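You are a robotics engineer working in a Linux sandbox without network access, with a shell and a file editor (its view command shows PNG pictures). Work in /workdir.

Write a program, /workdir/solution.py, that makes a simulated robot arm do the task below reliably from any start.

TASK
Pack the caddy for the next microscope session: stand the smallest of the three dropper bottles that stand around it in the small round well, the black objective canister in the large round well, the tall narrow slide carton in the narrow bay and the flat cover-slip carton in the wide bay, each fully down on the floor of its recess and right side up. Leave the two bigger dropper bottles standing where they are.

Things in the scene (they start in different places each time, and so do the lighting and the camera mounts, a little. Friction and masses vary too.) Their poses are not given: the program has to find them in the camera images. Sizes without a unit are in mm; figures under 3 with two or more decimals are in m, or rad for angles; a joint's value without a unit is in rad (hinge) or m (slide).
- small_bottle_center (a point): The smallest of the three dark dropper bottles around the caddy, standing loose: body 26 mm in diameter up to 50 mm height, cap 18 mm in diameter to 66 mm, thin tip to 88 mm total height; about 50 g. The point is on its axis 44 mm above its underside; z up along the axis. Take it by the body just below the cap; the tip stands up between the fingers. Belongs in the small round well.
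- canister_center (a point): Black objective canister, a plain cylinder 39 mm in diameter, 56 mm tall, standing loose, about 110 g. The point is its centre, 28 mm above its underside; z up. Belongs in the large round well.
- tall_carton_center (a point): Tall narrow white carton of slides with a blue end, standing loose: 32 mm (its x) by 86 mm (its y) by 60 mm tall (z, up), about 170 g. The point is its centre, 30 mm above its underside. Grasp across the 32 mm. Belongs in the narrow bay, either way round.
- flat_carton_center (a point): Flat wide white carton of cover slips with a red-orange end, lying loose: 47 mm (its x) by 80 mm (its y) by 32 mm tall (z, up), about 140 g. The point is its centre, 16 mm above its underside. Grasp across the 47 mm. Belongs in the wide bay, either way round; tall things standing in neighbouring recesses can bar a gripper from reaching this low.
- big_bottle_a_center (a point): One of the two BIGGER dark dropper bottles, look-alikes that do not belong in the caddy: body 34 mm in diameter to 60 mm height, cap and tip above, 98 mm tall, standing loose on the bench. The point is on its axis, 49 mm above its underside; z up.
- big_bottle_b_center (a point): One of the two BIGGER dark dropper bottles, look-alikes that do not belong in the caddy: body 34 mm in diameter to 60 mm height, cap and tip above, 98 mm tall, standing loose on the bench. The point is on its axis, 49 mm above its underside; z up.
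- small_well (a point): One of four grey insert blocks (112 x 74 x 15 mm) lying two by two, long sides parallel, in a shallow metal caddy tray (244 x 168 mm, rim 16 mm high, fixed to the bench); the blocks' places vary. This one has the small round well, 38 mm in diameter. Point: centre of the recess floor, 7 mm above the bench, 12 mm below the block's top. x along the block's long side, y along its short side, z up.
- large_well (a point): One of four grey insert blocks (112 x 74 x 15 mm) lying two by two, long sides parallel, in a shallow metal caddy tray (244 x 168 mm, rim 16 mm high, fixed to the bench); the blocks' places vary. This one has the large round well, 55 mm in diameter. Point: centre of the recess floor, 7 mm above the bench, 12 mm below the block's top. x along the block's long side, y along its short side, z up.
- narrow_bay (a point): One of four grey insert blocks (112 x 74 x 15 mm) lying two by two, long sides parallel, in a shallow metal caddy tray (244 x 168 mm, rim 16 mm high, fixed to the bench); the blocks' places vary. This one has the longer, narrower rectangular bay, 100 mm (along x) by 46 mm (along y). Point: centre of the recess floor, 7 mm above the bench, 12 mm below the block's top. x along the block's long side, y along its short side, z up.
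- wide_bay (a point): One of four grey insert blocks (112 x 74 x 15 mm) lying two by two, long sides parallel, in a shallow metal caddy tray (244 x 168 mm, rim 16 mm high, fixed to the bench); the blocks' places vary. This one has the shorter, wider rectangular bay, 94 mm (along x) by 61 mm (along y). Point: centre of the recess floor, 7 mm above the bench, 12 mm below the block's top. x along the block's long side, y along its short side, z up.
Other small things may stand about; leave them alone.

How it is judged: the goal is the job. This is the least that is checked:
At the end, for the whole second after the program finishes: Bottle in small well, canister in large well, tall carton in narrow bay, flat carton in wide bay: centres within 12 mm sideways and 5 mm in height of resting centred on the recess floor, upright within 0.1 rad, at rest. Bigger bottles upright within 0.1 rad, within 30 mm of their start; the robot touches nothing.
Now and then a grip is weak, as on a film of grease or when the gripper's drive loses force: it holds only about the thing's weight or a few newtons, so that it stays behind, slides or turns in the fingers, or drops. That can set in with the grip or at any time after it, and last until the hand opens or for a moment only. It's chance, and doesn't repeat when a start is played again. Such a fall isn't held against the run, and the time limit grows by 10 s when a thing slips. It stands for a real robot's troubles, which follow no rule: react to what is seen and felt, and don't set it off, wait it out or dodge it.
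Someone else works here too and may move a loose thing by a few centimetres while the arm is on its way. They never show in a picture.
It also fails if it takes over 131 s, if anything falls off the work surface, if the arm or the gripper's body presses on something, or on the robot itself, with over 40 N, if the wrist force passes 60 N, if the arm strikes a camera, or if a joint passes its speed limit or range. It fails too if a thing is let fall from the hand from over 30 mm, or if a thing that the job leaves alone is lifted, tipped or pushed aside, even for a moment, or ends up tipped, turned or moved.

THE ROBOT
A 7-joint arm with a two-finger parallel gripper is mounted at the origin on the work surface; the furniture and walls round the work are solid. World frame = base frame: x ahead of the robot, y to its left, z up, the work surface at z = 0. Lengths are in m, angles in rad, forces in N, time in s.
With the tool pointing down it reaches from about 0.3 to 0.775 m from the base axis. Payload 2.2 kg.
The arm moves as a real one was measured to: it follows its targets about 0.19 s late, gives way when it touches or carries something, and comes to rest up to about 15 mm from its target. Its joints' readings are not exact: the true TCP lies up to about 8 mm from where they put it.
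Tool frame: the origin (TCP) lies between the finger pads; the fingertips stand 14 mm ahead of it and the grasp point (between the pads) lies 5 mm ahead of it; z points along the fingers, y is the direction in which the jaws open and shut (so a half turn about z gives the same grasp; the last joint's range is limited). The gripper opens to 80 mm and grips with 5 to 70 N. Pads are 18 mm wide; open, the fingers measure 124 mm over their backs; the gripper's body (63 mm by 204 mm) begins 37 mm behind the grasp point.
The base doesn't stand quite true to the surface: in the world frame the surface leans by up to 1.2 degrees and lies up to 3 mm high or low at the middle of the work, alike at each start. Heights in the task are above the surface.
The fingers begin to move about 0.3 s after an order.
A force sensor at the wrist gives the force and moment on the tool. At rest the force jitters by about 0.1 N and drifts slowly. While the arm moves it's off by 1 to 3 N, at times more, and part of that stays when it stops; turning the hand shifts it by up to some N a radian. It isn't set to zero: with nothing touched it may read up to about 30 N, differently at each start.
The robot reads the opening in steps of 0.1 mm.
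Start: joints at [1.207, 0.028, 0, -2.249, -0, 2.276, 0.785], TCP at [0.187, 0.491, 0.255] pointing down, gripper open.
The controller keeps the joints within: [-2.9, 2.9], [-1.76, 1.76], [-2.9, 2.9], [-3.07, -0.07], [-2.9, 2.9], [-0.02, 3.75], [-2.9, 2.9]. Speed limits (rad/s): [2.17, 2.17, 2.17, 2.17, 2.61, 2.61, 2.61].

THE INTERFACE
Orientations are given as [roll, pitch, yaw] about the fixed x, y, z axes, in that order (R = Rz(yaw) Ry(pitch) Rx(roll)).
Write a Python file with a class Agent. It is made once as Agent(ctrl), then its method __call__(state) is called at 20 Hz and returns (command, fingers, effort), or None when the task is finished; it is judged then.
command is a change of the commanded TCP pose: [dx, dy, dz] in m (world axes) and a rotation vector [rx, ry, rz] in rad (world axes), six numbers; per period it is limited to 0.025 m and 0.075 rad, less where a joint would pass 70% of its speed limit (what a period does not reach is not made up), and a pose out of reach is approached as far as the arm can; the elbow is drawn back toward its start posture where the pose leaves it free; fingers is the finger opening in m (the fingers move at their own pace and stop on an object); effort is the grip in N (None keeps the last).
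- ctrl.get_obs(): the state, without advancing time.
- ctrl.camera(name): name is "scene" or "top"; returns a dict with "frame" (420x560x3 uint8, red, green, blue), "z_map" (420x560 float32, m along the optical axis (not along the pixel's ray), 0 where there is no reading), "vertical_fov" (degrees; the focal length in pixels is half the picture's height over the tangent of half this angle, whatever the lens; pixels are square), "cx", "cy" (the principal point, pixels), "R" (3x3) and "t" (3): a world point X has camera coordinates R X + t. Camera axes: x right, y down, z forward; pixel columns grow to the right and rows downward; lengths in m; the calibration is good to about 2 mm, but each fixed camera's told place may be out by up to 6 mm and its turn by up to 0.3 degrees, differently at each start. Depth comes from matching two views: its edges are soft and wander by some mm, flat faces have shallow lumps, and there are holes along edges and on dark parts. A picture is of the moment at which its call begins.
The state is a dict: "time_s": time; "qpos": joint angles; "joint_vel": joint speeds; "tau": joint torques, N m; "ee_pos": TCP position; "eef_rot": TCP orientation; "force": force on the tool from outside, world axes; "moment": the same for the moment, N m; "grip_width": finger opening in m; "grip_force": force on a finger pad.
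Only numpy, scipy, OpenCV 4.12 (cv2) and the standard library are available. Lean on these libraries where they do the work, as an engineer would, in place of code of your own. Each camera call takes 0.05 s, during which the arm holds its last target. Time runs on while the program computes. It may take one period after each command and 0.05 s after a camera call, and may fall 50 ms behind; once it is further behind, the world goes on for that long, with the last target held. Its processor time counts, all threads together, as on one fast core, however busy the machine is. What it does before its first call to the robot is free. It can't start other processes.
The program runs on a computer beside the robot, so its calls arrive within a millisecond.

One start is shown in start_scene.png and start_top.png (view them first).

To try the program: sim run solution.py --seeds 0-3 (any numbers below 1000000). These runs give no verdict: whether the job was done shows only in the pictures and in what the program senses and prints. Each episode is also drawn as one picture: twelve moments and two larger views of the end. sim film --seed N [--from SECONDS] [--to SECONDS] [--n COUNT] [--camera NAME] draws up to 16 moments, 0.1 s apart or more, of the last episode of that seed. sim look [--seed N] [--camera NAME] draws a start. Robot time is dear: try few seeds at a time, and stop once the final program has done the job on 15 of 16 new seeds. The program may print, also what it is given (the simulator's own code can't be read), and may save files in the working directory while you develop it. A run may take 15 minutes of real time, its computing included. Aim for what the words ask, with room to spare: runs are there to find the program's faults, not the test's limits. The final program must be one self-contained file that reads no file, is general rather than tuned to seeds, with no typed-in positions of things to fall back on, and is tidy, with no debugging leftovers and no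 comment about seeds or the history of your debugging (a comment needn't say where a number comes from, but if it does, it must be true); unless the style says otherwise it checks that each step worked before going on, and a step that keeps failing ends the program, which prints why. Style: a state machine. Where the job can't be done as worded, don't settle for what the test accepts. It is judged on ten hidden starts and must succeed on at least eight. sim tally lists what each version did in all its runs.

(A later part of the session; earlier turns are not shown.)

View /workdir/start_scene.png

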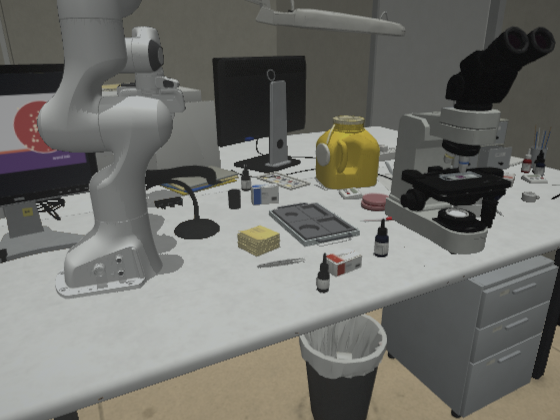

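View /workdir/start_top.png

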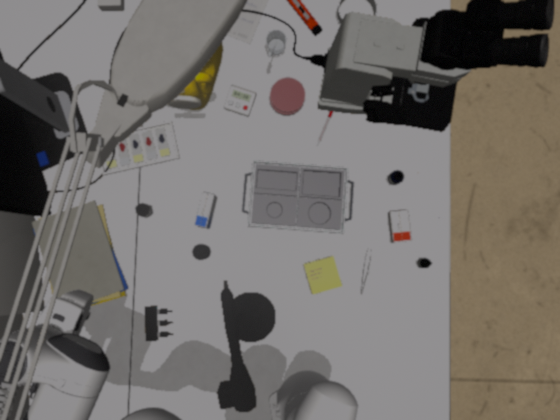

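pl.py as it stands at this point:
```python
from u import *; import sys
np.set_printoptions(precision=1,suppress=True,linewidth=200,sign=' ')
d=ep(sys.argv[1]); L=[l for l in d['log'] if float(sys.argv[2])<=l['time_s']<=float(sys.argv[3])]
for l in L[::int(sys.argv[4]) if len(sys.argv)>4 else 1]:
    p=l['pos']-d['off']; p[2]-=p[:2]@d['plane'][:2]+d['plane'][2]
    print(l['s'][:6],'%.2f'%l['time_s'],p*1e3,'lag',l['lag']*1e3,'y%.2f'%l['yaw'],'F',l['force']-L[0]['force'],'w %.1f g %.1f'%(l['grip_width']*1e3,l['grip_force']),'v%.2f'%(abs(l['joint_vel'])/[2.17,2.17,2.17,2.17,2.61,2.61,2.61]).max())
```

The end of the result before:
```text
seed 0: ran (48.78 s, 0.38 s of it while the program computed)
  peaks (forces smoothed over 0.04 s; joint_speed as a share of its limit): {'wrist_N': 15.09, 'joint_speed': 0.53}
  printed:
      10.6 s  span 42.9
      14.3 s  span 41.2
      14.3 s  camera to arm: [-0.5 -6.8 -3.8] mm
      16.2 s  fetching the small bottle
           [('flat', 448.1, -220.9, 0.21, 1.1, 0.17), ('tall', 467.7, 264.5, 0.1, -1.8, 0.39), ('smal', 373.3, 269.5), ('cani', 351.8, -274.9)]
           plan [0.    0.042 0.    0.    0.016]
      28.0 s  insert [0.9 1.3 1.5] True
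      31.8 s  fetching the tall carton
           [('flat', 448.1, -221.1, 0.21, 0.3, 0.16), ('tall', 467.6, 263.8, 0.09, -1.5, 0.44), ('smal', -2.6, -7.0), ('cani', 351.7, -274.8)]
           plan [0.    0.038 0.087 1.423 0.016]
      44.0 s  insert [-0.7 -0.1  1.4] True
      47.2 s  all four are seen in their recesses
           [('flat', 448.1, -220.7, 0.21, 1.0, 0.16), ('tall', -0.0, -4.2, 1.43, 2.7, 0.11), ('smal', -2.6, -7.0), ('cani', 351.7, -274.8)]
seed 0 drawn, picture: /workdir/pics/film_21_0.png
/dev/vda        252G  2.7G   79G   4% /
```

```bash
cd /workdir; python3 pl.py 0 4.5 14.4 2; python3 pl.py 0 18 29.5 2
```

```text
calibr 4.53 [556.  -45.8  40.9] lag [ 1.9  1.8  2.8] y-0.15 F [ 0.  0.  0.] w 30.0 g 0.0 v0.05
calibr 4.63 [559.3 -46.   44.4] lag [-1.4  2.  -0.7] y-0.15 F [ 0.5 -0.2  0.5] w 30.0 g 0.0 v0.04
calibr 4.73 [563.  -43.7  48.5] lag [-5.  -0.3 -4.8] y-0.15 F [ 1.4 -0.3  3. ] w 30.0 g 0.0 v0.04
calibr 4.83 [560.4 -41.3  45.3] lag [-2.5 -2.7 -4.1] y-0.15 F [ 0.7  0.2  1.1] w 30.0 g 0.0 v0.06
calibr 4.93 [554.4 -41.9  38. ] lag [ 3.4 -2.1  0.8] y-0.15 F [ 0.5  1.1  0.9] w 30.0 g 0.0 v0.05
calibr 5.03 [552.7 -45.2  33.3] lag [ 5.1  1.2  3. ] y-0.15 F [-0.  -0.5 -0.3] w 30.0 g 0.0 v0.06
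calibr 5.13 [555.5 -46.2  33.1] lag [ 2.4  2.2  0.7] y-0.15 F [-0.8 -0.8 -0.2] w 30.0 g 0.0 v0.04
calibr 5.23 [558.2 -44.   33.9] lag [-0.3 -0.  -2.7] y-0.15 F [ 0.5 -0.6  1. ] w 30.0 g 0.0 v0.06
calibr 5.33 [559.4 -42.   33.7] lag [-1.5 -2.  -5. ] y-0.15 F [ 0.4  0.2  0.8] w 30.0 g 0.0 v0.04
calibr 5.43 [558.9 -42.5  31.7] lag [-1.  -1.5 -5.5] y-0.15 F [ 0.2  0.1  1. ] w 30.0 g 0.0 v0.05
calibr 5.53 [557.8 -44.2  28.2] lag [ 0.1  0.1 -4.5] y-0.15 F [ 0.3 -0.4  1.4] w 30.0 g 0.0 v0.04
calibr 5.63 [557.4 -44.4  24.4] lag [ 0.5  0.4 -3.1] y-0.15 F [-0.5  0.2  0.9] w 30.0 g 0.0 v0.05
calibr 5.73 [557.5 -43.8  20.8] lag [ 0.4 -0.2 -2.1] y-0.15 F [ 0.7 -0.4  1.5] w 30.0 g 0.0 v0.04
calibr 5.83 [557.7 -43.5  17.9] lag [ 0.2 -0.5 -1.7] y-0.15 F [ 0.3 -0.3  0.7] w 30.0 g 0.0 v0.04
calibr 5.93 [557.9 -44.1  16. ] lag [-0. -0.  0.] y-0.15 F [-7.7  0.1 11.7] w 30.0 g 5.2 v0.05
calibr 6.03 [558.4 -44.1  16. ] lag [-0.5  0.  -0. ] y-0.15 F [-1.4 -0.3  5.2] w 30.0 g 2.2 v0.05
calibr 6.13 [558.7 -43.8  16.3] lag [-0.8 -0.3 -0.2] y-0.15 F [-0.1 -0.2  0.7] w 30.0 g 0.0 v0.04
calibr 6.23 [559.2 -43.5  17.1] lag [-1.2 -0.5  1.3] y-0.15 F [-0.3 -0.4  0.8] w 30.0 g 0.0 v0.06
calibr 6.33 [560.  -43.8  18.7] lag [-2.1 -0.3  2. ] y-0.15 F [-0.3 -0.2  1.3] w 30.0 g 0.0 v0.02
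calibr 6.43 [560.9 -44.   20.5] lag [-3.  -0.1  0.4] y-0.15 F [-0.2 -0.1  0.9] w 30.0 g 0.0 v0.03
calibr 6.53 [560.9 -43.9  21.6] lag [-3.  -0.1 -0.6] y-0.15 F [-0.3 -0.4  1.1] w 30.0 g 0.0 v0.03
calibr 6.63 [560.4 -44.   21.9] lag [-2.4 -0.  -0.9] y-0.15 F [ 0.  -0.2  1. ] w 30.0 g 0.0 v0.04
calibr 6.73 [559.3 -44.1  21.4] lag [-1.4  0.  -0.4] y-0.15 F [ 0.2 -0.2  1. ] w 30.0 g 0.0 v0.04
calibr 6.83 [557.6 -43.8  20.3] lag [ 0.3 -0.3  0.7] y-0.15 F [ 0.3 -0.1  1. ] w 30.0 g 0.0 v0.02
calibr 6.93 [556.9 -43.8  19.7] lag [ 1.  -0.3  1.3] y-0.15 F [ 0.2  0.2  1.4] w 30.0 g 0.0 v0.04
calibr 7.03 [556.6 -44.3  19.5] lag [ 3.8 -0.1  1.5] y-0.15 F [ 0.3 -0.6  0.8] w 30.0 g 0.0 v0.03
calibr 7.13 [556.8 -44.6  19.6] lag [ 6.1 -0.2  1.3] y-0.15 F [-0.3  0.1  1.2] w 30.0 g 0.0 v0.04
calibr 7.23 [558.4 -44.   20.3] lag [ 6.9 -1.2  0.7] y-0.15 F [-0.   0.8  0.6] w 30.0 g 0.0 v0.03
calibr 7.33 [561.2 -43.9  21.1] lag [ 6.5 -1.6 -0.2] y-0.15 F [ 0.3 -0.1  0.8] w 30.0 g 0.0 v0.05
calibr 7.43 [564.3 -45.4  21.7] lag [ 5.9 -0.5 -0.8] y-0.15 F [-0.1  0.3  0.9] w 30.0 g 0.0 v0.05
calibr 7.53 [567.5 -46.8  21.9] lag [ 5.3  0.6 -1. ] y-0.15 F [ 0.3  0.2  0.8] w 30.0 g 0.0 v0.06
calibr 7.63 [570.7 -46.9  21.6] lag [ 4.5  0.2 -0.7] y-0.15 F [-0.1 -0.   0.7] w 30.0 g 0.0 v0.05
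calibr 7.73 [573.9 -45.9  21.1] lag [ 3.8 -1.1 -0.3] y-0.15 F [-0.1  0.7  0.9] w 30.0 g 0.0 v0.05
calibr 7.83 [576.9 -45.8  20.7] lag [ 3.3 -1.6  0.1] y-0.15 F [ 0.2  0.4  0.9] w 30.0 g 0.0 v0.05
calibr 7.93 [579.7 -47.1  20.5] lag [ 3.  -0.6  0.3] y-0.15 F [-1.   1.8  2.4] w 30.0 g 1.5 v0.05
calibr 8.03 [579.6 -47.2  20.4] lag [-0.  0.  0.] y-0.15 F [-3.4  0.4  1.4] w 30.0 g 1.7 v0.03
calibr 8.13 [579.7 -47.2  20.5] lag [-0.2  0.  -0. ] y-0.15 F [-4.7  0.8  2.1] w 30.0 g 2.4 v0.02
calibr 8.23 [579.8 -47.1  20.7] lag [-0.5  0.  -0.3] y-0.15 F [-1.4  0.2 -0.2] w 30.0 g 0.8 v0.03
calibr 8.33 [579.6 -47.   21.2] lag [-4.3  0.5 -0.7] y-0.15 F [ 0.1 -1.   0.9] w 30.0 g 0.1 v0.05
calibr 8.43 [577.9 -46.5  22. ] lag [-10.1   1.1  -1.4] y-0.15 F [ 0.1 -0.5  1.1] w 30.0 g 0.0 v0.08
calibr 8.53 [572.5 -45.4  22.3] lag [-12.7   1.1  -1.6] y-0.15 F [ 0.5  0.5  0.5] w 30.0 g 0.0 v0.12
calibr 8.63 [564.9 -44.2  22. ] lag [-12.6   1.   -1.2] y-0.15 F [ 0.5 -1.3  0. ] w 30.0 g 0.0 v0.13
calibr 8.73 [557.4 -43.3  21.9] lag [-9.1  0.7 -1. ] y-0.15 F [ 0.6  0.   1.3] w 30.0 g 0.0 v0.11
calibr 8.83 [552.4 -42.5  22.4] lag [-4.4 -0.1 -1.4] y-0.15 F [-0.3  0.1  0.3] w 30.0 g 0.0 v0.06
calibr 8.93 [549.8 -41.9  23.1] lag [-1.9 -0.7 -2.1] y-0.15 F [-0.6  0.   1.1] w 30.0 g 0.0 v0.03
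calibr 9.03 [547.6 -41.7  22.6] lag [ 0.4 -0.9 -1.6] y-0.15 F [ 0.9 -0.6  2.4] w 30.0 g 0.0 v0.03
calibr 9.13 [542.5 -42.3  19.2] lag [ 5.4 -0.3  1.9] y-0.15 F [-0.3 -0.4  0.8] w 30.0 g 0.0 v0.03
calibr 9.23 [542.3 -43.1  18. ] lag [ 5.6  0.5  3.1] y-0.15 F [-0.5 -0.2 -0.1] w 30.0 g 0.0 v0.04
calibr 9.33 [547.4 -43.3  20.9] lag [ 0.6  0.7  0.1] y-0.15 F [ 1.5 -0.3  0.7] w 30.0 g 0.0 v0.03
calibr 9.43 [549.1 -42.8  23.8] lag [-3.6  0.6 -2.7] y-0.15 F [ 0.5  0.1  1.8] w 30.0 g 0.0 v0.02
calibr 9.53 [546.5 -42.   22.9] lag [-3.4  0.2 -1.9] y-0.15 F [ 0.8 -0.   1. ] w 30.0 g 0.0 v0.04
calibr 9.63 [541.8 -41.3  20.2] lag [-1.2 -0.2  0.9] y-0.15 F [ 0.7 -0.5  0.8] w 30.0 g 0.0 v0.03
calibr 9.73 [539.7 -41.   19.7] lag [-1.7 -0.1  1.4] y-0.15 F [ 0.2 -0.2  0.5] w 30.0 g 0.0 v0.02
calibr 9.83 [539.2 -40.9  21.1] lag [-3.6  0.2  0. ] y-0.15 F [ 0.4  0.   1.1] w 30.0 g 0.0 v0.03
calibr 9.93 [537.7 -40.8  22.5] lag [-4.6  0.4 -1.4] y-0.15 F [ 0.1  0.2  0.6] w 30.0 g 0.1 v0.04
calibr 10.03 [537.3 -40.7  23.2] lag [-6.6  0.8 -2. ] y-0.15 F [ 3.9  0.3 -1.2] w 30.0 g 1.6 v0.04
calibr 10.13 [537.2 -40.7  23.2] lag [ 0.1 -0.   0. ] y-0.15 F [ 5.5 -0.3 -0.7] w 30.0 g 2.3 v0.03
calibr 10.23 [537.2 -40.6  23.3] lag [ 0.  -0.1 -0.1] y-0.15 F [ 3.3 -0.4 -0.3] w 30.0 g 1.6 v0.02
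calibr 10.33 [537.4 -40.7  23.1] lag [ 1.5 -0.3 -0.1] y-0.15 F [ 2.6 -0.4  1.9] w 30.0 g 1.2 v0.04
calibr 10.43 [537.8 -40.9  23. ] lag [ 7.3 -1.1 -0.6] y-0.15 F [ 0.4  0.3  1.2] w 30.0 g 0.1 v0.07
calibr 10.53 [539.8 -41.8  22.2] lag [12.7 -1.5 -0.7] y-0.15 F [ 0.  -0.2  1.2] w 30.0 g 0.0 v0.08
calibr 10.63 [544.7 -43.2  21.4] lag [11.8 -0.7 -0.3] y-0.15 F [ 0.7 -1.1  0.9] w 30.0 g 0.0 v0.08
calibr 10.73 [550.3 -44.3  21. ] lag [ 6.7  0.4 -0. ] y-0.15 F [ 0.7 -0.8  1. ] w 30.0 g 0.0 v0.07
calibr 10.83 [553.3 -44.3  20.5] lag [ 3.7  0.4  0.5] y-0.15 F [ 0.2 -0.4  0.9] w 30.0 g 0.0 v0.03
calibr 10.93 [553.3 -43.6  19.1] lag [ 3.6 -0.3  1.9] y-0.15 F [ 0.2 -0.4  0.5] w 30.0 g 0.0 v0.02
calibr 11.03 [553.7 -43.2  18.4] lag [ 3.2 -0.7  2.6] y-0.15 F [ 0.  -0.3  0.5] w 30.0 g 0.0 v0.01
calibr 11.13 [556.4 -43.3  19.9] lag [ 0.6 -0.6  1.1] y-0.15 F [-0.7 -0.4  0.9] w 30.0 g 0.0 v0.04
calibr 11.23 [561.5 -43.6  23. ] lag [-4.5 -0.4 -2. ] y-0.15 F [ 0.1  0.6  1.4] w 30.0 g 0.0 v0.04
calibr 11.33 [562.1 -43.   23.6] lag [-4.7  1.5 -2.6] y-0.15 F [ 0.2 -0.5  0.9] w 30.0 g 0.0 v0.05
calibr 11.43 [556.5 -40.9  20.2] lag [ 1.1  1.9  0.8] y-0.15 F [-0.1 -0.9 -0.7] w 30.0 g 0.0 v0.04
calibr 11.53 [553.7 -38.6  17.9] lag [ 4.3  2.1  3.1] y-0.15 F [-0.6 -0.3  0.1] w 30.0 g 0.0 v0.01
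calibr 11.63 [557.5 -36.9  20.3] lag [ 0.9  2.9  0.7] y-0.15 F [-0.6 -0.7  1.4] w 30.0 g 0.0 v0.04
calibr 11.73 [564.7 -35.2  25.7] lag [-5.9  3.7 -4.8] y-0.15 F [ 2.  -1.1  2.2] w 30.0 g 0.0 v0.04
calibr 11.83 [564.9 -32.3  25.9] lag [-5.7  3.2 -5. ] y-0.15 F [ 0.9 -0.8  2.3] w 30.0 g 0.0 v0.04
calibr 11.93 [558.3 -30.3  20.3] lag [ 2.8 -0.2  2.7] y-0.15 F [ 2.4 -3.8  2.9] w 30.0 g 1.6 v0.03
calibr 12.03 [556.5 -30.3  17.7] lag [ 4.7 -0.2  5.3] y-0.15 F [-1.9 -1.3 -0.9] w 30.0 g 0.3 v0.02
calibr 12.13 [563.7 -31.3  23.2] lag [-2.7 -0.9 -0.3] y-0.15 F [ 0.5 -0.2 -0.1] w 30.0 g 0.0 v0.07
calibr 12.23 [569.5 -33.6  29.7] lag [-9.6 -4.8 -7.2] y-0.15 F [ 0.2  0.6  2.2] w 30.0 g 0.0 v0.03
calibr 12.33 [566.5 -38.5  28.6] lag [-7.9 -7.8 -6.5] y-0.15 F [ 1.3  0.9  2.9] w 30.0 g 0.0 v0.06
calibr 12.43 [556.4 -46.1  20.4] lag [ 0.8 -8.   1.5] y-0.15 F [-1.   0.6  1. ] w 30.0 g 0.0 v0.08
calibr 12.53 [552.2 -53.4  16.4] lag [ 3.6 -8.6  5. ] y-0.15 F [-0.3  3.2  0.6] w 29.9 g 0.0 v0.06
calibr 12.63 [557.7 -60.4  22. ] lag [-2.9 -7.9 -0.9] y-0.15 F [-0.9  0.7  1.2] w 30.0 g 0.0 v0.07
calibr 12.73 [562.8 -68.1  28.3] lag [-8.2 -1.9 -7.3] y-0.15 F [ 0.9 -1.   2.5] w 30.0 g 0.0 v0.05
calibr 12.83 [560.7 -72.   27.5] lag [-6.1  2.  -6.4] y-0.15 F [  3.    6.3  24.8] w 30.0 g 13.6 v0.03
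calibr 12.93 [560.6 -71.8  27.7] lag [-6.   1.8 -6.6] y-0.15 F [ 4.8 -0.5  9.5] w 30.0 g 4.2 v0.00
calibr 13.03 [560.6 -71.8  27.7] lag [-6.   1.8 -6.6] y-0.15 F [ 5.1 -0.2 10. ] w 30.0 g 4.4 v0.00
calibr 13.13 [560.6 -71.8  27.6] lag [-6.   1.8 -6.6] y-0.15 F [ 5.3 -0.2 10.5] w 30.0 g 4.6 v0.00
calibr 13.23 [560.6 -71.8  27.6] lag [-6.   1.8 -6.6] y-0.15 F [ 5.7 -0.4 10.8] w 30.0 g 4.8 v0.00
calibr 13.33 [560.5 -71.8  27.6] lag [-6.1  0.6 -6.5] y-0.15 F [ 5.9 -0.5 11.2] w 30.0 g 5.1 v0.00
calibr 13.43 [560.5 -71.8  27.6] lag [-6.5 -1.9 -6.5] y-0.15 F [ 6.1 -0.1 11.6] w 30.0 g 5.2 v0.00
calibr 13.53 [560.5 -71.9  27.5] lag [-6.8 -4.3 -6.5] y-0.15 F [  6.6   1.6  12. ] w 30.0 g 5.5 v0.00
calibr 13.63 [560.4 -72.   27.5] lag [-7.1 -6.6 -6.5] y-0.15 F [  7.2   3.3  12.5] w 30.0 g 5.7 v0.01
calibr 13.73 [560.3 -72.1  27.5] lag [ 0.1  0.   0. ] y-0.15 F [  7.3   5.2  13.5] w 29.9 g 6.2 v0.01
calibr 13.83 [560.8 -72.   28. ] lag [-0.4 -0.1 -0.4] y-0.15 F [ 2.9  0.8  4.2] w 30.0 g 1.6 v0.05
calibr 13.93 [560.  -71.8  27.9] lag [ 0.2  1.3 -0.8] y-0.15 F [ 2.7 -0.8  4.3] w 30.0 g 1.7 v0.03
calibr 14.03 [559.9 -71.5  27.8] lag [-0.3  7.1 -2.3] y-0.15 F [ 3.4 -3.9  6.7] w 30.0 g 2.9 v0.01
calibr 14.13 [559.9 -71.   27.7] lag [-1.1 14.3 -4.3] y-0.15 F [ 1.6 -7.   8.8] w 30.0 g 3.9 v0.03
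calibr 14.23 [559.9 -69.7  27.6] lag [-1.7 19.6 -5.8] y-0.15 F [ 1.1 -9.4 10.8] w 30.2 g 5.0 v0.04
look 14.33 [559.8 -68.4  27.4] lag [-1.9 20.8 -6.4] y-0.15 F [ 1.5 -9.9 11.4] w 30.2 g 5.1 v0.02
approa 18.01 [ 381.6  248.6  113.3] lag [-3.1 12.8 -0.9] y-0.00 F [ 0.  0.  0.] w 66.0 g 0.0 v0.20
approa 18.11 [ 372.1  266.1  114.6] lag [ 1.9  2.4 -2.5] y0.00 F [ 0.5 -0.5  1. ] w 66.0 g 0.0 v0.13
approa 18.21 [ 367.4  272.9  114.5] lag [ 5.9 -3.4 -2.5] y0.00 F [ 0.5 -1.6  0.7] w 66.0 g 0.0 v0.04
approa 18.31 [ 367.6  272.1  113.7] lag [ 5.7 -2.6 -1.7] y0.00 F [ 1.8 -2.   1.4] w 66.0 g 0.0 v0.04
approa 18.41 [ 369.7  267.8  112.2] lag [ 3.6  1.7 -0.1] y0.00 F [ 1.6 -2.5  1.6] w 66.0 g 0.0 v0.05
approa 18.51 [ 371.9  264.9  111. ] lag [ 1.4  4.6  1. ] y0.00 F [ 1.8 -2.7  0.8] w 66.0 g 0.0 v0.04
approa 18.61 [ 373.4  265.2  111.1] lag [-0.1  4.3  1. ] y0.00 F [ 1.9 -2.3  0.8] w 66.0 g 0.0 v0.04
approa 18.71 [ 373.8  268.1  112. ] lag [-0.5  1.4 -0. ] y0.00 F [ 2.1 -2.2  1.1] w 66.0 g 0.0 v0.05
approa 18.81 [ 374.1  271.1  113.2] lag [-0.7 -1.6 -1.2] y0.00 F [ 2.5 -1.1  1.7] w 66.0 g 0.0 v0.05
approa 18.91 [ 372.8  271.5  112.5] lag [ 0.6 -2.1 -0.5] y0.00 F [ 2.5 -1.9  1.4] w 66.0 g 0.0 v0.04
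approa 19.01 [ 370.7  269.   110.3] lag [ 2.7  0.5  1.7] y0.00 F [ 1.3 -2.9  0.2] w 66.0 g 0.0 v0.04
approa 19.11 [ 371.4  267.1  110. ] lag [ 1.9  2.3  2.1] y0.00 F [ 1.3 -2.8  0.6] w 66.0 g 0.0 v0.03
approa 19.21 [ 374.9  267.8  112. ] lag [-1.6  1.7  0. ] y0.00 F [ 1.8 -2.2  2. ] w 66.0 g 0.0 v0.03
approa 19.31 [ 376.   268.7  112.1] lag [-2.7  0.8 -6.1] y0.00 F [ 1.7 -2.6  1.7] w 66.0 g 0.0 v0.05
approa 19.41 [ 372.6  268.6  106.7] lag [ 0.7  0.9 -6.7] y0.00 F [ 1.8 -2.4  0.8] w 66.0 g 0.0 v0.07
approa 19.51 [ 368.8  267.8   97.7] lag [ 4.5  1.7 -3.7] y0.00 F [ 1.3 -2.9  0.9] w 66.0 g 0.0 v0.10
approa 19.61 [ 370.1  268.1   90.8] lag [ 3.2  1.4 -2.8] y0.00 F [ 2.  -1.6 -0. ] w 66.0 g 0.0 v0.10
approa 19.71 [ 372.7  268.1   86.1] lag [ 0.6  1.4 -4.1] y0.00 F [ 1.8 -2.7  1.1] w 66.0 g 0.0 v0.07
approa 19.81 [ 374.2  268.    81.7] lag [-0.9  1.5 -5.7] y0.00 F [ 2.  -2.6  1. ] w 66.0 g 0.0 v0.07
approa 19.91 [ 374.3  268.3   76.5] lag [-0.9  1.2 -6.5] y0.00 F [ 1.7 -2.7  1.4] w 66.0 g 0.0 v0.08
approa 20.01 [ 373.6  268.9   70.5] lag [-0.2  0.6 -6.5] y0.00 F [ 2.  -2.1  0.8] w 66.0 g 0.0 v0.08
approa 20.11 [ 372.9  269.2   64.1] lag [ 0.4  0.3 -6.1] y0.00 F [ 2.4 -3.   1.1] w 66.0 g 0.0 v0.09
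approa 20.21 [ 372.9  268.9   57.6] lag [ 0.5  0.6 -5.6] y0.00 F [ 1.3 -2.3  1.6] w 66.0 g 0.0 v0.09
approa 20.31 [ 373.1  268.5   51.5] lag [ 0.3  1.  -3.5] y0.00 F [ 2.2 -1.9  0.7] w 66.0 g 0.0 v0.08
approa 20.41 [ 372.8  268.3   46.9] lag [ 0.5  1.2  1.1] y0.00 F [ 1.8 -2.2  0.7] w 66.0 g 0.0 v0.05
approa 20.51 [ 373.2  269.2   45. ] lag [ 0.1  0.3  3. ] y0.00 F [ 1.7 -2.4  0.3] w 66.0 g 0.0 v0.03
approa 20.61 [ 374.   270.3   45.5] lag [-0.6 -0.8  1.7] y0.00 F [ 2.3 -2.1  1.1] w 66.0 g 0.0 v0.02
approa 20.71 [ 374.2  270.5   45.6] lag [-0.9 -1.   0.1] y0.00 F [ 1.9 -2.3  0.7] w 66.0 g 0.0 v0.02
approa 20.81 [ 373.9  269.9   45.2] lag [-0.5 -0.4 -1. ] y0.00 F [ 1.7 -2.3  1.7] w 66.0 g 0.0 v0.02
approa 20.91 [ 371.7  267.9   42.7] lag [ 1.6  1.6  0.1] y0.00 F [ 1.4 -3.   1.3] w 66.0 g 0.0 v0.03
approa 21.01 [ 372.4  268.3   42.2] lag [ 0.9  1.2 -0.2] y0.00 F [ 1.2 -2.3  1.2] w 66.0 g 0.0 v0.03
approa 21.11 [ 374.9  270.    43.6] lag [-1.5 -0.5 -1.6] y0.00 F [ 2.9 -2.1  1.9] w 66.0 g 0.0 v0.02
approa 21.21 [ 375.1  270.2   43.1] lag [-1.7 -0.7 -1.1] y0.00 F [ 2.4 -2.5  2.3] w 66.0 g 0.0 v0.02
approa 21.31 [ 373.9  269.8   41.6] lag [-0.5 -0.3  0.4] y0.00 F [ 1.6 -2.3  7.8] w 66.0 g 0.0 v0.00
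grasp 21.46 [ 374.   269.9   41.9] lag [-0.7 -0.4  0.1] y0.00 F [ 1.8 -2.1  3.3] w 66.0 g 0.0 v0.01
grasp 21.56 [ 374.2  269.8   42. ] lag [-0.8 -0.3  0. ] y0.00 F [ 1.8 -2.   3.6] w 66.0 g 0.0 v0.01
grasp 21.66 [ 374.2  269.6   41.9] lag [-0.9 -0.1  0. ] y0.00 F [ 1.9 -2.   3.6] w 66.0 g 0.0 v0.00
grasp 21.76 [ 374.2  269.7   41.9] lag [-0.9 -0.2  0.1] y0.00 F [ 2. -2.  4.] w 63.8 g 0.0 v0.00
grasp 21.86 [ 374.1  269.8   41.9] lag [-0.8 -0.3  0.1] y0.00 F [ 2.1 -2.3  4.2] w 55.1 g 0.0 v0.01
grasp 21.96 [ 374.   269.9   41.9] lag [-0.7 -0.4  0.1] y0.00 F [ 2.1 -2.1  4.2] w 45.4 g 0.0 v0.01
grasp 22.06 [ 373.9  270.2   42. ] lag [-0.6 -0.7 -0. ] y0.00 F [ 2.  -1.4  4.6] w 35.4 g 1.1 v0.01
grasp 22.16 [ 373.5  270.8   42. ] lag [-0.2 -1.3 -0. ] y0.00 F [ 1.7 -1.7  1.8] w 25.4 g 0.3 v0.01
grasp 22.26 [ 373.5  270.7   42. ] lag [-0.2 -1.2  0. ] y0.00 F [ 1.6 -1.9  2.4] w 23.1 g 34.7 v0.01
grasp 22.36 [ 373.7  270.3   42. ] lag [-0.4 -0.8  0. ] y0.00 F [ 1.5 -1.6  2.9] w 23.1 g 34.8 v0.01
carry 22.51 [ 373.8  270.1   41.9] lag [-0.5 -0.6  0.1] y0.00 F [ 1.8 -1.7  3.2] w 23.1 g 34.8 v0.01
carry 22.61 [ 373.8  270.1   41.9] lag [-0.5 -0.6  0.1] y0.00 F [ 1.6 -1.8  3.4] w 23.1 g 34.8 v0.01
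carry 22.71 [ 373.8  270.1   42. ] lag [-0.4 -0.6  1.4] y0.00 F [ 2.5 -1.7  2.7] w 23.1 g 34.8 v0.01
carry 22.81 [ 373.3  269.5   42.2] lag [ 0.1 -0.1  6.1] y0.00 F [ 1.9 -2.1  0.2] w 23.1 g 34.7 v0.04
carry 22.91 [ 372.6  268.8   43.5] lag [ 0.7  0.7  9.4] y0.00 F [ 1.6 -2.1  0.8] w 23.1 g 34.7 v0.04
carry 23.01 [ 373.   268.7   46.4] lag [ 0.3  0.7  7.5] y0.00 F [ 1.  -2.1  0.3] w 23.1 g 34.7 v0.04
carry 23.11 [ 374.4  269.6   49.9] lag [-1.  -0.3  4.1] y0.00 F [ 1.4 -1.9  0.7] w 23.1 g 34.7 v0.04
carry 23.21 [ 375.3  269.2   52.3] lag [-1.2 -2.   1.6] y0.00 F [ 1.6 -1.4  0.9] w 23.1 g 34.7 v0.03
carry 23.31 [ 375.2  265.4   52.8] lag [ 1.4 -5.3  1.1] y0.00 F [ 1.2 -1.6  0.6] w 23.1 g 34.7 v0.05
carry 23.41 [ 377.2  259.    53.2] lag [  3.5 -10.9   0.7] y0.00 F [ 1.5 -1.7  0.6] w 23.1 g 34.7 v0.10
carry 23.51 [ 382.1  248.8   54.1] lag [  3.8 -14.7  -0.2] y0.00 F [ 1.3  0.1  0.1] w 23.1 g 34.7 v0.14
carry 23.61 [ 388.5  234.6   54.7] lag [  2.9 -14.4  -0.8] y0.00 F [ 2.5 -1.9  0.1] w 23.1 g 34.7 v0.15
carry 23.71 [ 395.   218.6   54.9] lag [  2.1 -12.2  -0.8] y0.00 F [ 0.5 -2.7  1.5] w 23.1 g 34.7 v0.15
carry 23.81 [ 401.2  203.3   55.3] lag [  2.1 -10.1   0.5] y0.00 F [ 3.4 -2.1  0. ] w 23.1 g 34.7 v0.14
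carry 23.91 [ 406.7  189.    56.1] lag [ 3.  -8.1  4. ] y0.00 F [ 2.5 -3.2  0.2] w 23.1 g 34.7 v0.13
carry 24.01 [ 411.8  176.    58. ] lag [ 4.8 -6.5  8.1] y0.00 F [ 1.1 -2.2 -0.2] w 23.1 g 34.7 v0.12
carry 24.11 [ 419.4  165.3   63.5] lag [ 5.  -7.2  7.3] y0.00 F [ 1.8 -1.2 -0. ] w 23.1 g 34.7 v0.13
carry 24.21 [ 430.1  155.9   71.4] lag [ 3.3 -9.3  1.2] y0.00 F [ 2.2 -2.1  2. ] w 23.1 g 34.7 v0.13
carry 24.31 [ 437.4  144.3   74.9] lag [ 6.  -8.7 -2. ] y0.00 F [ 2.9 -2.6  1.2] w 23.1 g 34.7 v0.12
carry 24.41 [ 442.9  131.5   74.5] lag [11.3 -6.3 -1.5] y0.00 F [ 1.3 -2.7  0.7] w 23.1 g 34.7 v0.12
carry 24.51 [ 450.9  120.1   73.7] lag [14.8 -4.4 -0.7] y0.00 F [ 0.9 -3.6  0.9] w 23.1 g 34.7 v0.11
carry 24.61 [ 461.5  110.5   73.5] lag [16.4 -3.5 -0.4] y0.00 F [ 2.5 -2.7  1.3] w 23.1 g 34.7 v0.14
carry 24.71 [ 473.6  102.3   73.7] lag [17.1 -3.2 -0.6] y0.00 F [ 0.7 -2.8  0.4] w 23.1 g 34.7 v0.16
carry 24.81 [ 486.2   95.    74.2] lag [17.5 -3.1 -1.1] y0.00 F [ 0.5 -1.9  0.5] w 23.1 g 34.7 v0.18
carry 24.91 [ 499.2   88.3   74.5] lag [18.  -3.  -1.4] y0.00 F [ 1.4 -1.5  0.2] w 23.1 g 34.7 v0.19
carry 25.01 [ 512.5   81.9   74.7] lag [18.4 -2.7 -1.6] y0.00 F [ 1.1 -3.6  0.3] w 23.1 g 34.7 v0.20
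carry 25.11 [ 525.9   75.8   74.6] lag [18.9 -2.4 -1.5] y0.00 F [ 1.7 -2.3 -0.3] w 23.1 g 34.7 v0.21
carry 25.21 [ 539.3   70.1   74.5] lag [18.8 -2.  -1.4] y0.00 F [ 2.8 -3.4  1.4] w 23.1 g 34.7 v0.21
carry 25.31 [ 551.9   65.    74.2] lag [16.2 -0.8 -1.1] y0.00 F [ 2.1 -2.8  1. ] w 23.1 g 34.7 v0.19
carry 25.41 [ 561.9   61.    73.2] lag [11.2  1.3 -0.2] y0.00 F [ 2.1 -1.7  0.5] w 23.1 g 34.7 v0.13
carry 25.51 [ 568.    59.1   71.8] lag [ 6.2  2.8  1.3] y0.00 F [ 2.8 -3.3  0.5] w 23.1 g 34.7 v0.07
carry 25.61 [ 570.7   59.6   70.3] lag [ 3.5  2.3  2.7] y0.00 F [ 2.3 -2.8  0.2] w 23.1 g 34.7 v0.03
carry 25.71 [ 571.9   61.2   69.5] lag [ 2.3  0.7  2.8] y0.00 F [ 1.5 -2.2  0.7] w 23.1 g 34.7 v0.02
insert 25.86 [ 575.2   63.1   71.4] lag [-1.  -1.2 -0.3] y0.00 F [ 1.8 -2.2  0.2] w 23.1 g 34.7 v0.05
insert 25.96 [ 580.3   63.4   75.5] lag [-6.  -1.5 -4.6] y0.00 F [ 3.1 -2.2  2.2] w 23.1 g 34.7 v0.03
insert 26.06 [ 578.4   62.1   75. ] lag [-4.2 -0.2 -4.1] y0.00 F [ 2.  -2.7  2.1] w 23.1 g 34.7 v0.05
insert 26.16 [ 571.2   60.4   68.5] lag [ 2.9  1.5  2.5] y0.00 F [ 2.3 -3.5 -1.3] w 23.1 g 34.7 v0.04
insert 26.26 [ 568.9   60.3   65. ] lag [ 5.2  1.7  6. ] y0.00 F [ 0.9 -2.7 -1.4] w 23.1 g 34.7 v0.03
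insert 26.36 [ 575.3   62.2   70. ] lag [-1.1 -0.2  0.9] y0.00 F [ 1.5 -3.7 -0. ] w 23.1 g 34.7 v0.06
insert 26.46 [ 582.4   63.9   77.8] lag [-8.1 -1.9 -6.9] y0.00 F [ 3.3 -2.   2.1] w 23.1 g 34.7 v0.03
insert 26.56 [ 580.1   63.5   77.6] lag [-5.9 -1.6 -6.7] y0.00 F [ 3.2 -2.2  2. ] w 23.1 g 34.7 v0.05
insert 26.66 [ 571.    62.1   68.8] lag [ 3.1 -0.2  2.2] y0.00 F [ 1.4 -0.5  1. ] w 23.1 g 34.7 v0.05
insert 26.76 [ 566.1   61.2   61.9] lag [ 8.   0.7  9.1] y0.00 F [ 0.1 -3.  -2.4] w 23.1 g 34.7 v0.04
insert 26.86 [ 572.9   61.7   66.4] lag [ 1.3  0.2  4.6] y0.00 F [-0.1 -2.  -0.1] w 23.1 g 34.7 v0.07
insert 26.96 [ 580.5   62.5   73.8] lag [-6.2 -0.5 -4.1] y0.00 F [ 2.7 -2.6  2.6] w 23.1 g 34.7 v0.03
insert 27.06 [ 579.4   62.3   72.7] lag [-5.1 -0.4 -5.5] y0.00 F [ 3.1 -2.4  2.4] w 23.1 g 34.7 v0.05
insert 27.16 [ 572.    61.5   64.7] lag [ 2.1  0.4  0. ] y0.00 F [ 1.  -3.4  0.5] w 23.1 g 34.7 v0.05
insert 27.26 [ 569.7   61.4   60. ] lag [ 4.5  0.5  2.3] y0.00 F [ 2.4 -2.1  1.3] w 23.1 g 34.8 v0.01
insert 27.36 [ 572.    61.9   61.2] lag [ 2.1  0.  -1.5] y0.00 F [ 1.6 -2.   0.3] w 23.1 g 34.7 v0.02
insert 27.46 [ 574.1   62.1   62. ] lag [ 0.1 -0.2 -4.8] y0.00 F [ 2.  -2.1  1.1] w 23.1 g 34.7 v0.01
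insert 27.56 [ 574.8   61.9   60.8] lag [-0.6  0.1 -6.1] y0.00 F [ 2.  -2.2  0.8] w 23.1 g 34.7 v0.03
insert 27.66 [ 574.6   62.1   57.7] lag [-0.4 -0.2 -5.5] y0.00 F [ 2.4 -0.3  3.5] w 23.1 g 34.8 v0.03
insert 27.76 [ 574.2   63.6   54.8] lag [-0.  -1.6 -5.1] y0.00 F [ 1.8 -1.3  1.2] w 23.1 g 34.6 v0.04
insert 27.86 [ 574.2   63.5   50.9] lag [-0.  -1.5 -3.7] y0.00 F [ 2.2 -1.6  1. ] w 23.1 g 34.6 v0.04
let_go 27.96 [ 575.    63.2   50.5] lag [ 0.  0.  0.] y0.00 F [ 1.1 -1.6  4.7] w 23.1 g 34.7 v0.01
let_go 28.11 [ 575.2   63.1   50.4] lag [-0.2  0.2  0.1] y0.00 F [ 0.1 -1.6  6.6] w 23.1 g 34.8 v0.00
let_go 28.21 [ 575.9   63.2   50.9] lag [-0.8  0.  -0.4] y0.00 F [ 1.7 -2.   0.7] w 23.1 g 34.6 v0.00
let_go 28.31 [ 575.9   63.2   50.9] lag [-0.8  0.  -0.4] y0.00 F [ 1.7 -2.2  0.6] w 23.1 g 34.6 v0.01
let_go 28.41 [ 575.5   63.2   50.7] lag [-0.4  0.1 -0.2] y0.00 F [ 2.  -2.3  1.4] w 23.1 g 34.6 v0.00
let_go 28.51 [ 575.4   63.2   50.7] lag [-0.4  0.1 -0.2] y0.00 F [ 2.  -2.2  3.1] w 29.1 g 0.0 v0.00
let_go 28.61 [ 575.5   63.2   50.7] lag [-0.4  0.1 -0.2] y0.00 F [ 2.1 -2.2  2.9] w 37.7 g 0.0 v0.00
let_go 28.71 [ 575.5   63.2   50.7] lag [-0.4  0.1 -0.2] y0.00 F [ 2.1 -2.1  2.9] w 39.7 g 0.0 v0.00
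let_go 28.81 [ 575.5   63.2   50.7] lag [-0.4  0.1 -0.2] y0.00 F [ 2.1 -2.1  3. ] w 40.0 g 0.0 v0.00
let_go 28.91 [ 575.5   63.2   50.7] lag [-0.4  0.1 -0.3] y0.00 F [ 2.  -2.1  2.7] w 40.0 g 0.0 v0.00
let_go 29.01 [ 575.8   63.2   51.4] lag [-0.8  0.   0.2] y0.00 F [ 2.4 -2.3  1.4] w 40.0 g 0.0 v0.01
let_go 29.11 [ 575.6   63.2   53.2] lag [-0.5  0.   4.5] y0.00 F [ 2.1 -2.   1. ] w 40.0 g 0.0 v0.04
let_go 29.21 [ 575.6   63.3   57.9] lag [-0.5 -0.1 10.5] y0.00 F [ 1.8 -3.4  0.4] w 40.0 g 0.0 v0.07
let_go 29.31 [ 576.3   63.6   67.1] lag [-1.3 -0.3 13.4] y0.00 F [ 0.5 -2.8  1.3] w 40.0 g 0.0 v0.11
let_go 29.41 [ 577.5   63.9   79.8] lag [-2.4 -0.6 12.7] y0.00 F [ 1.2 -3.3  2.3] w 40.0 g 0.0 v0.13
```

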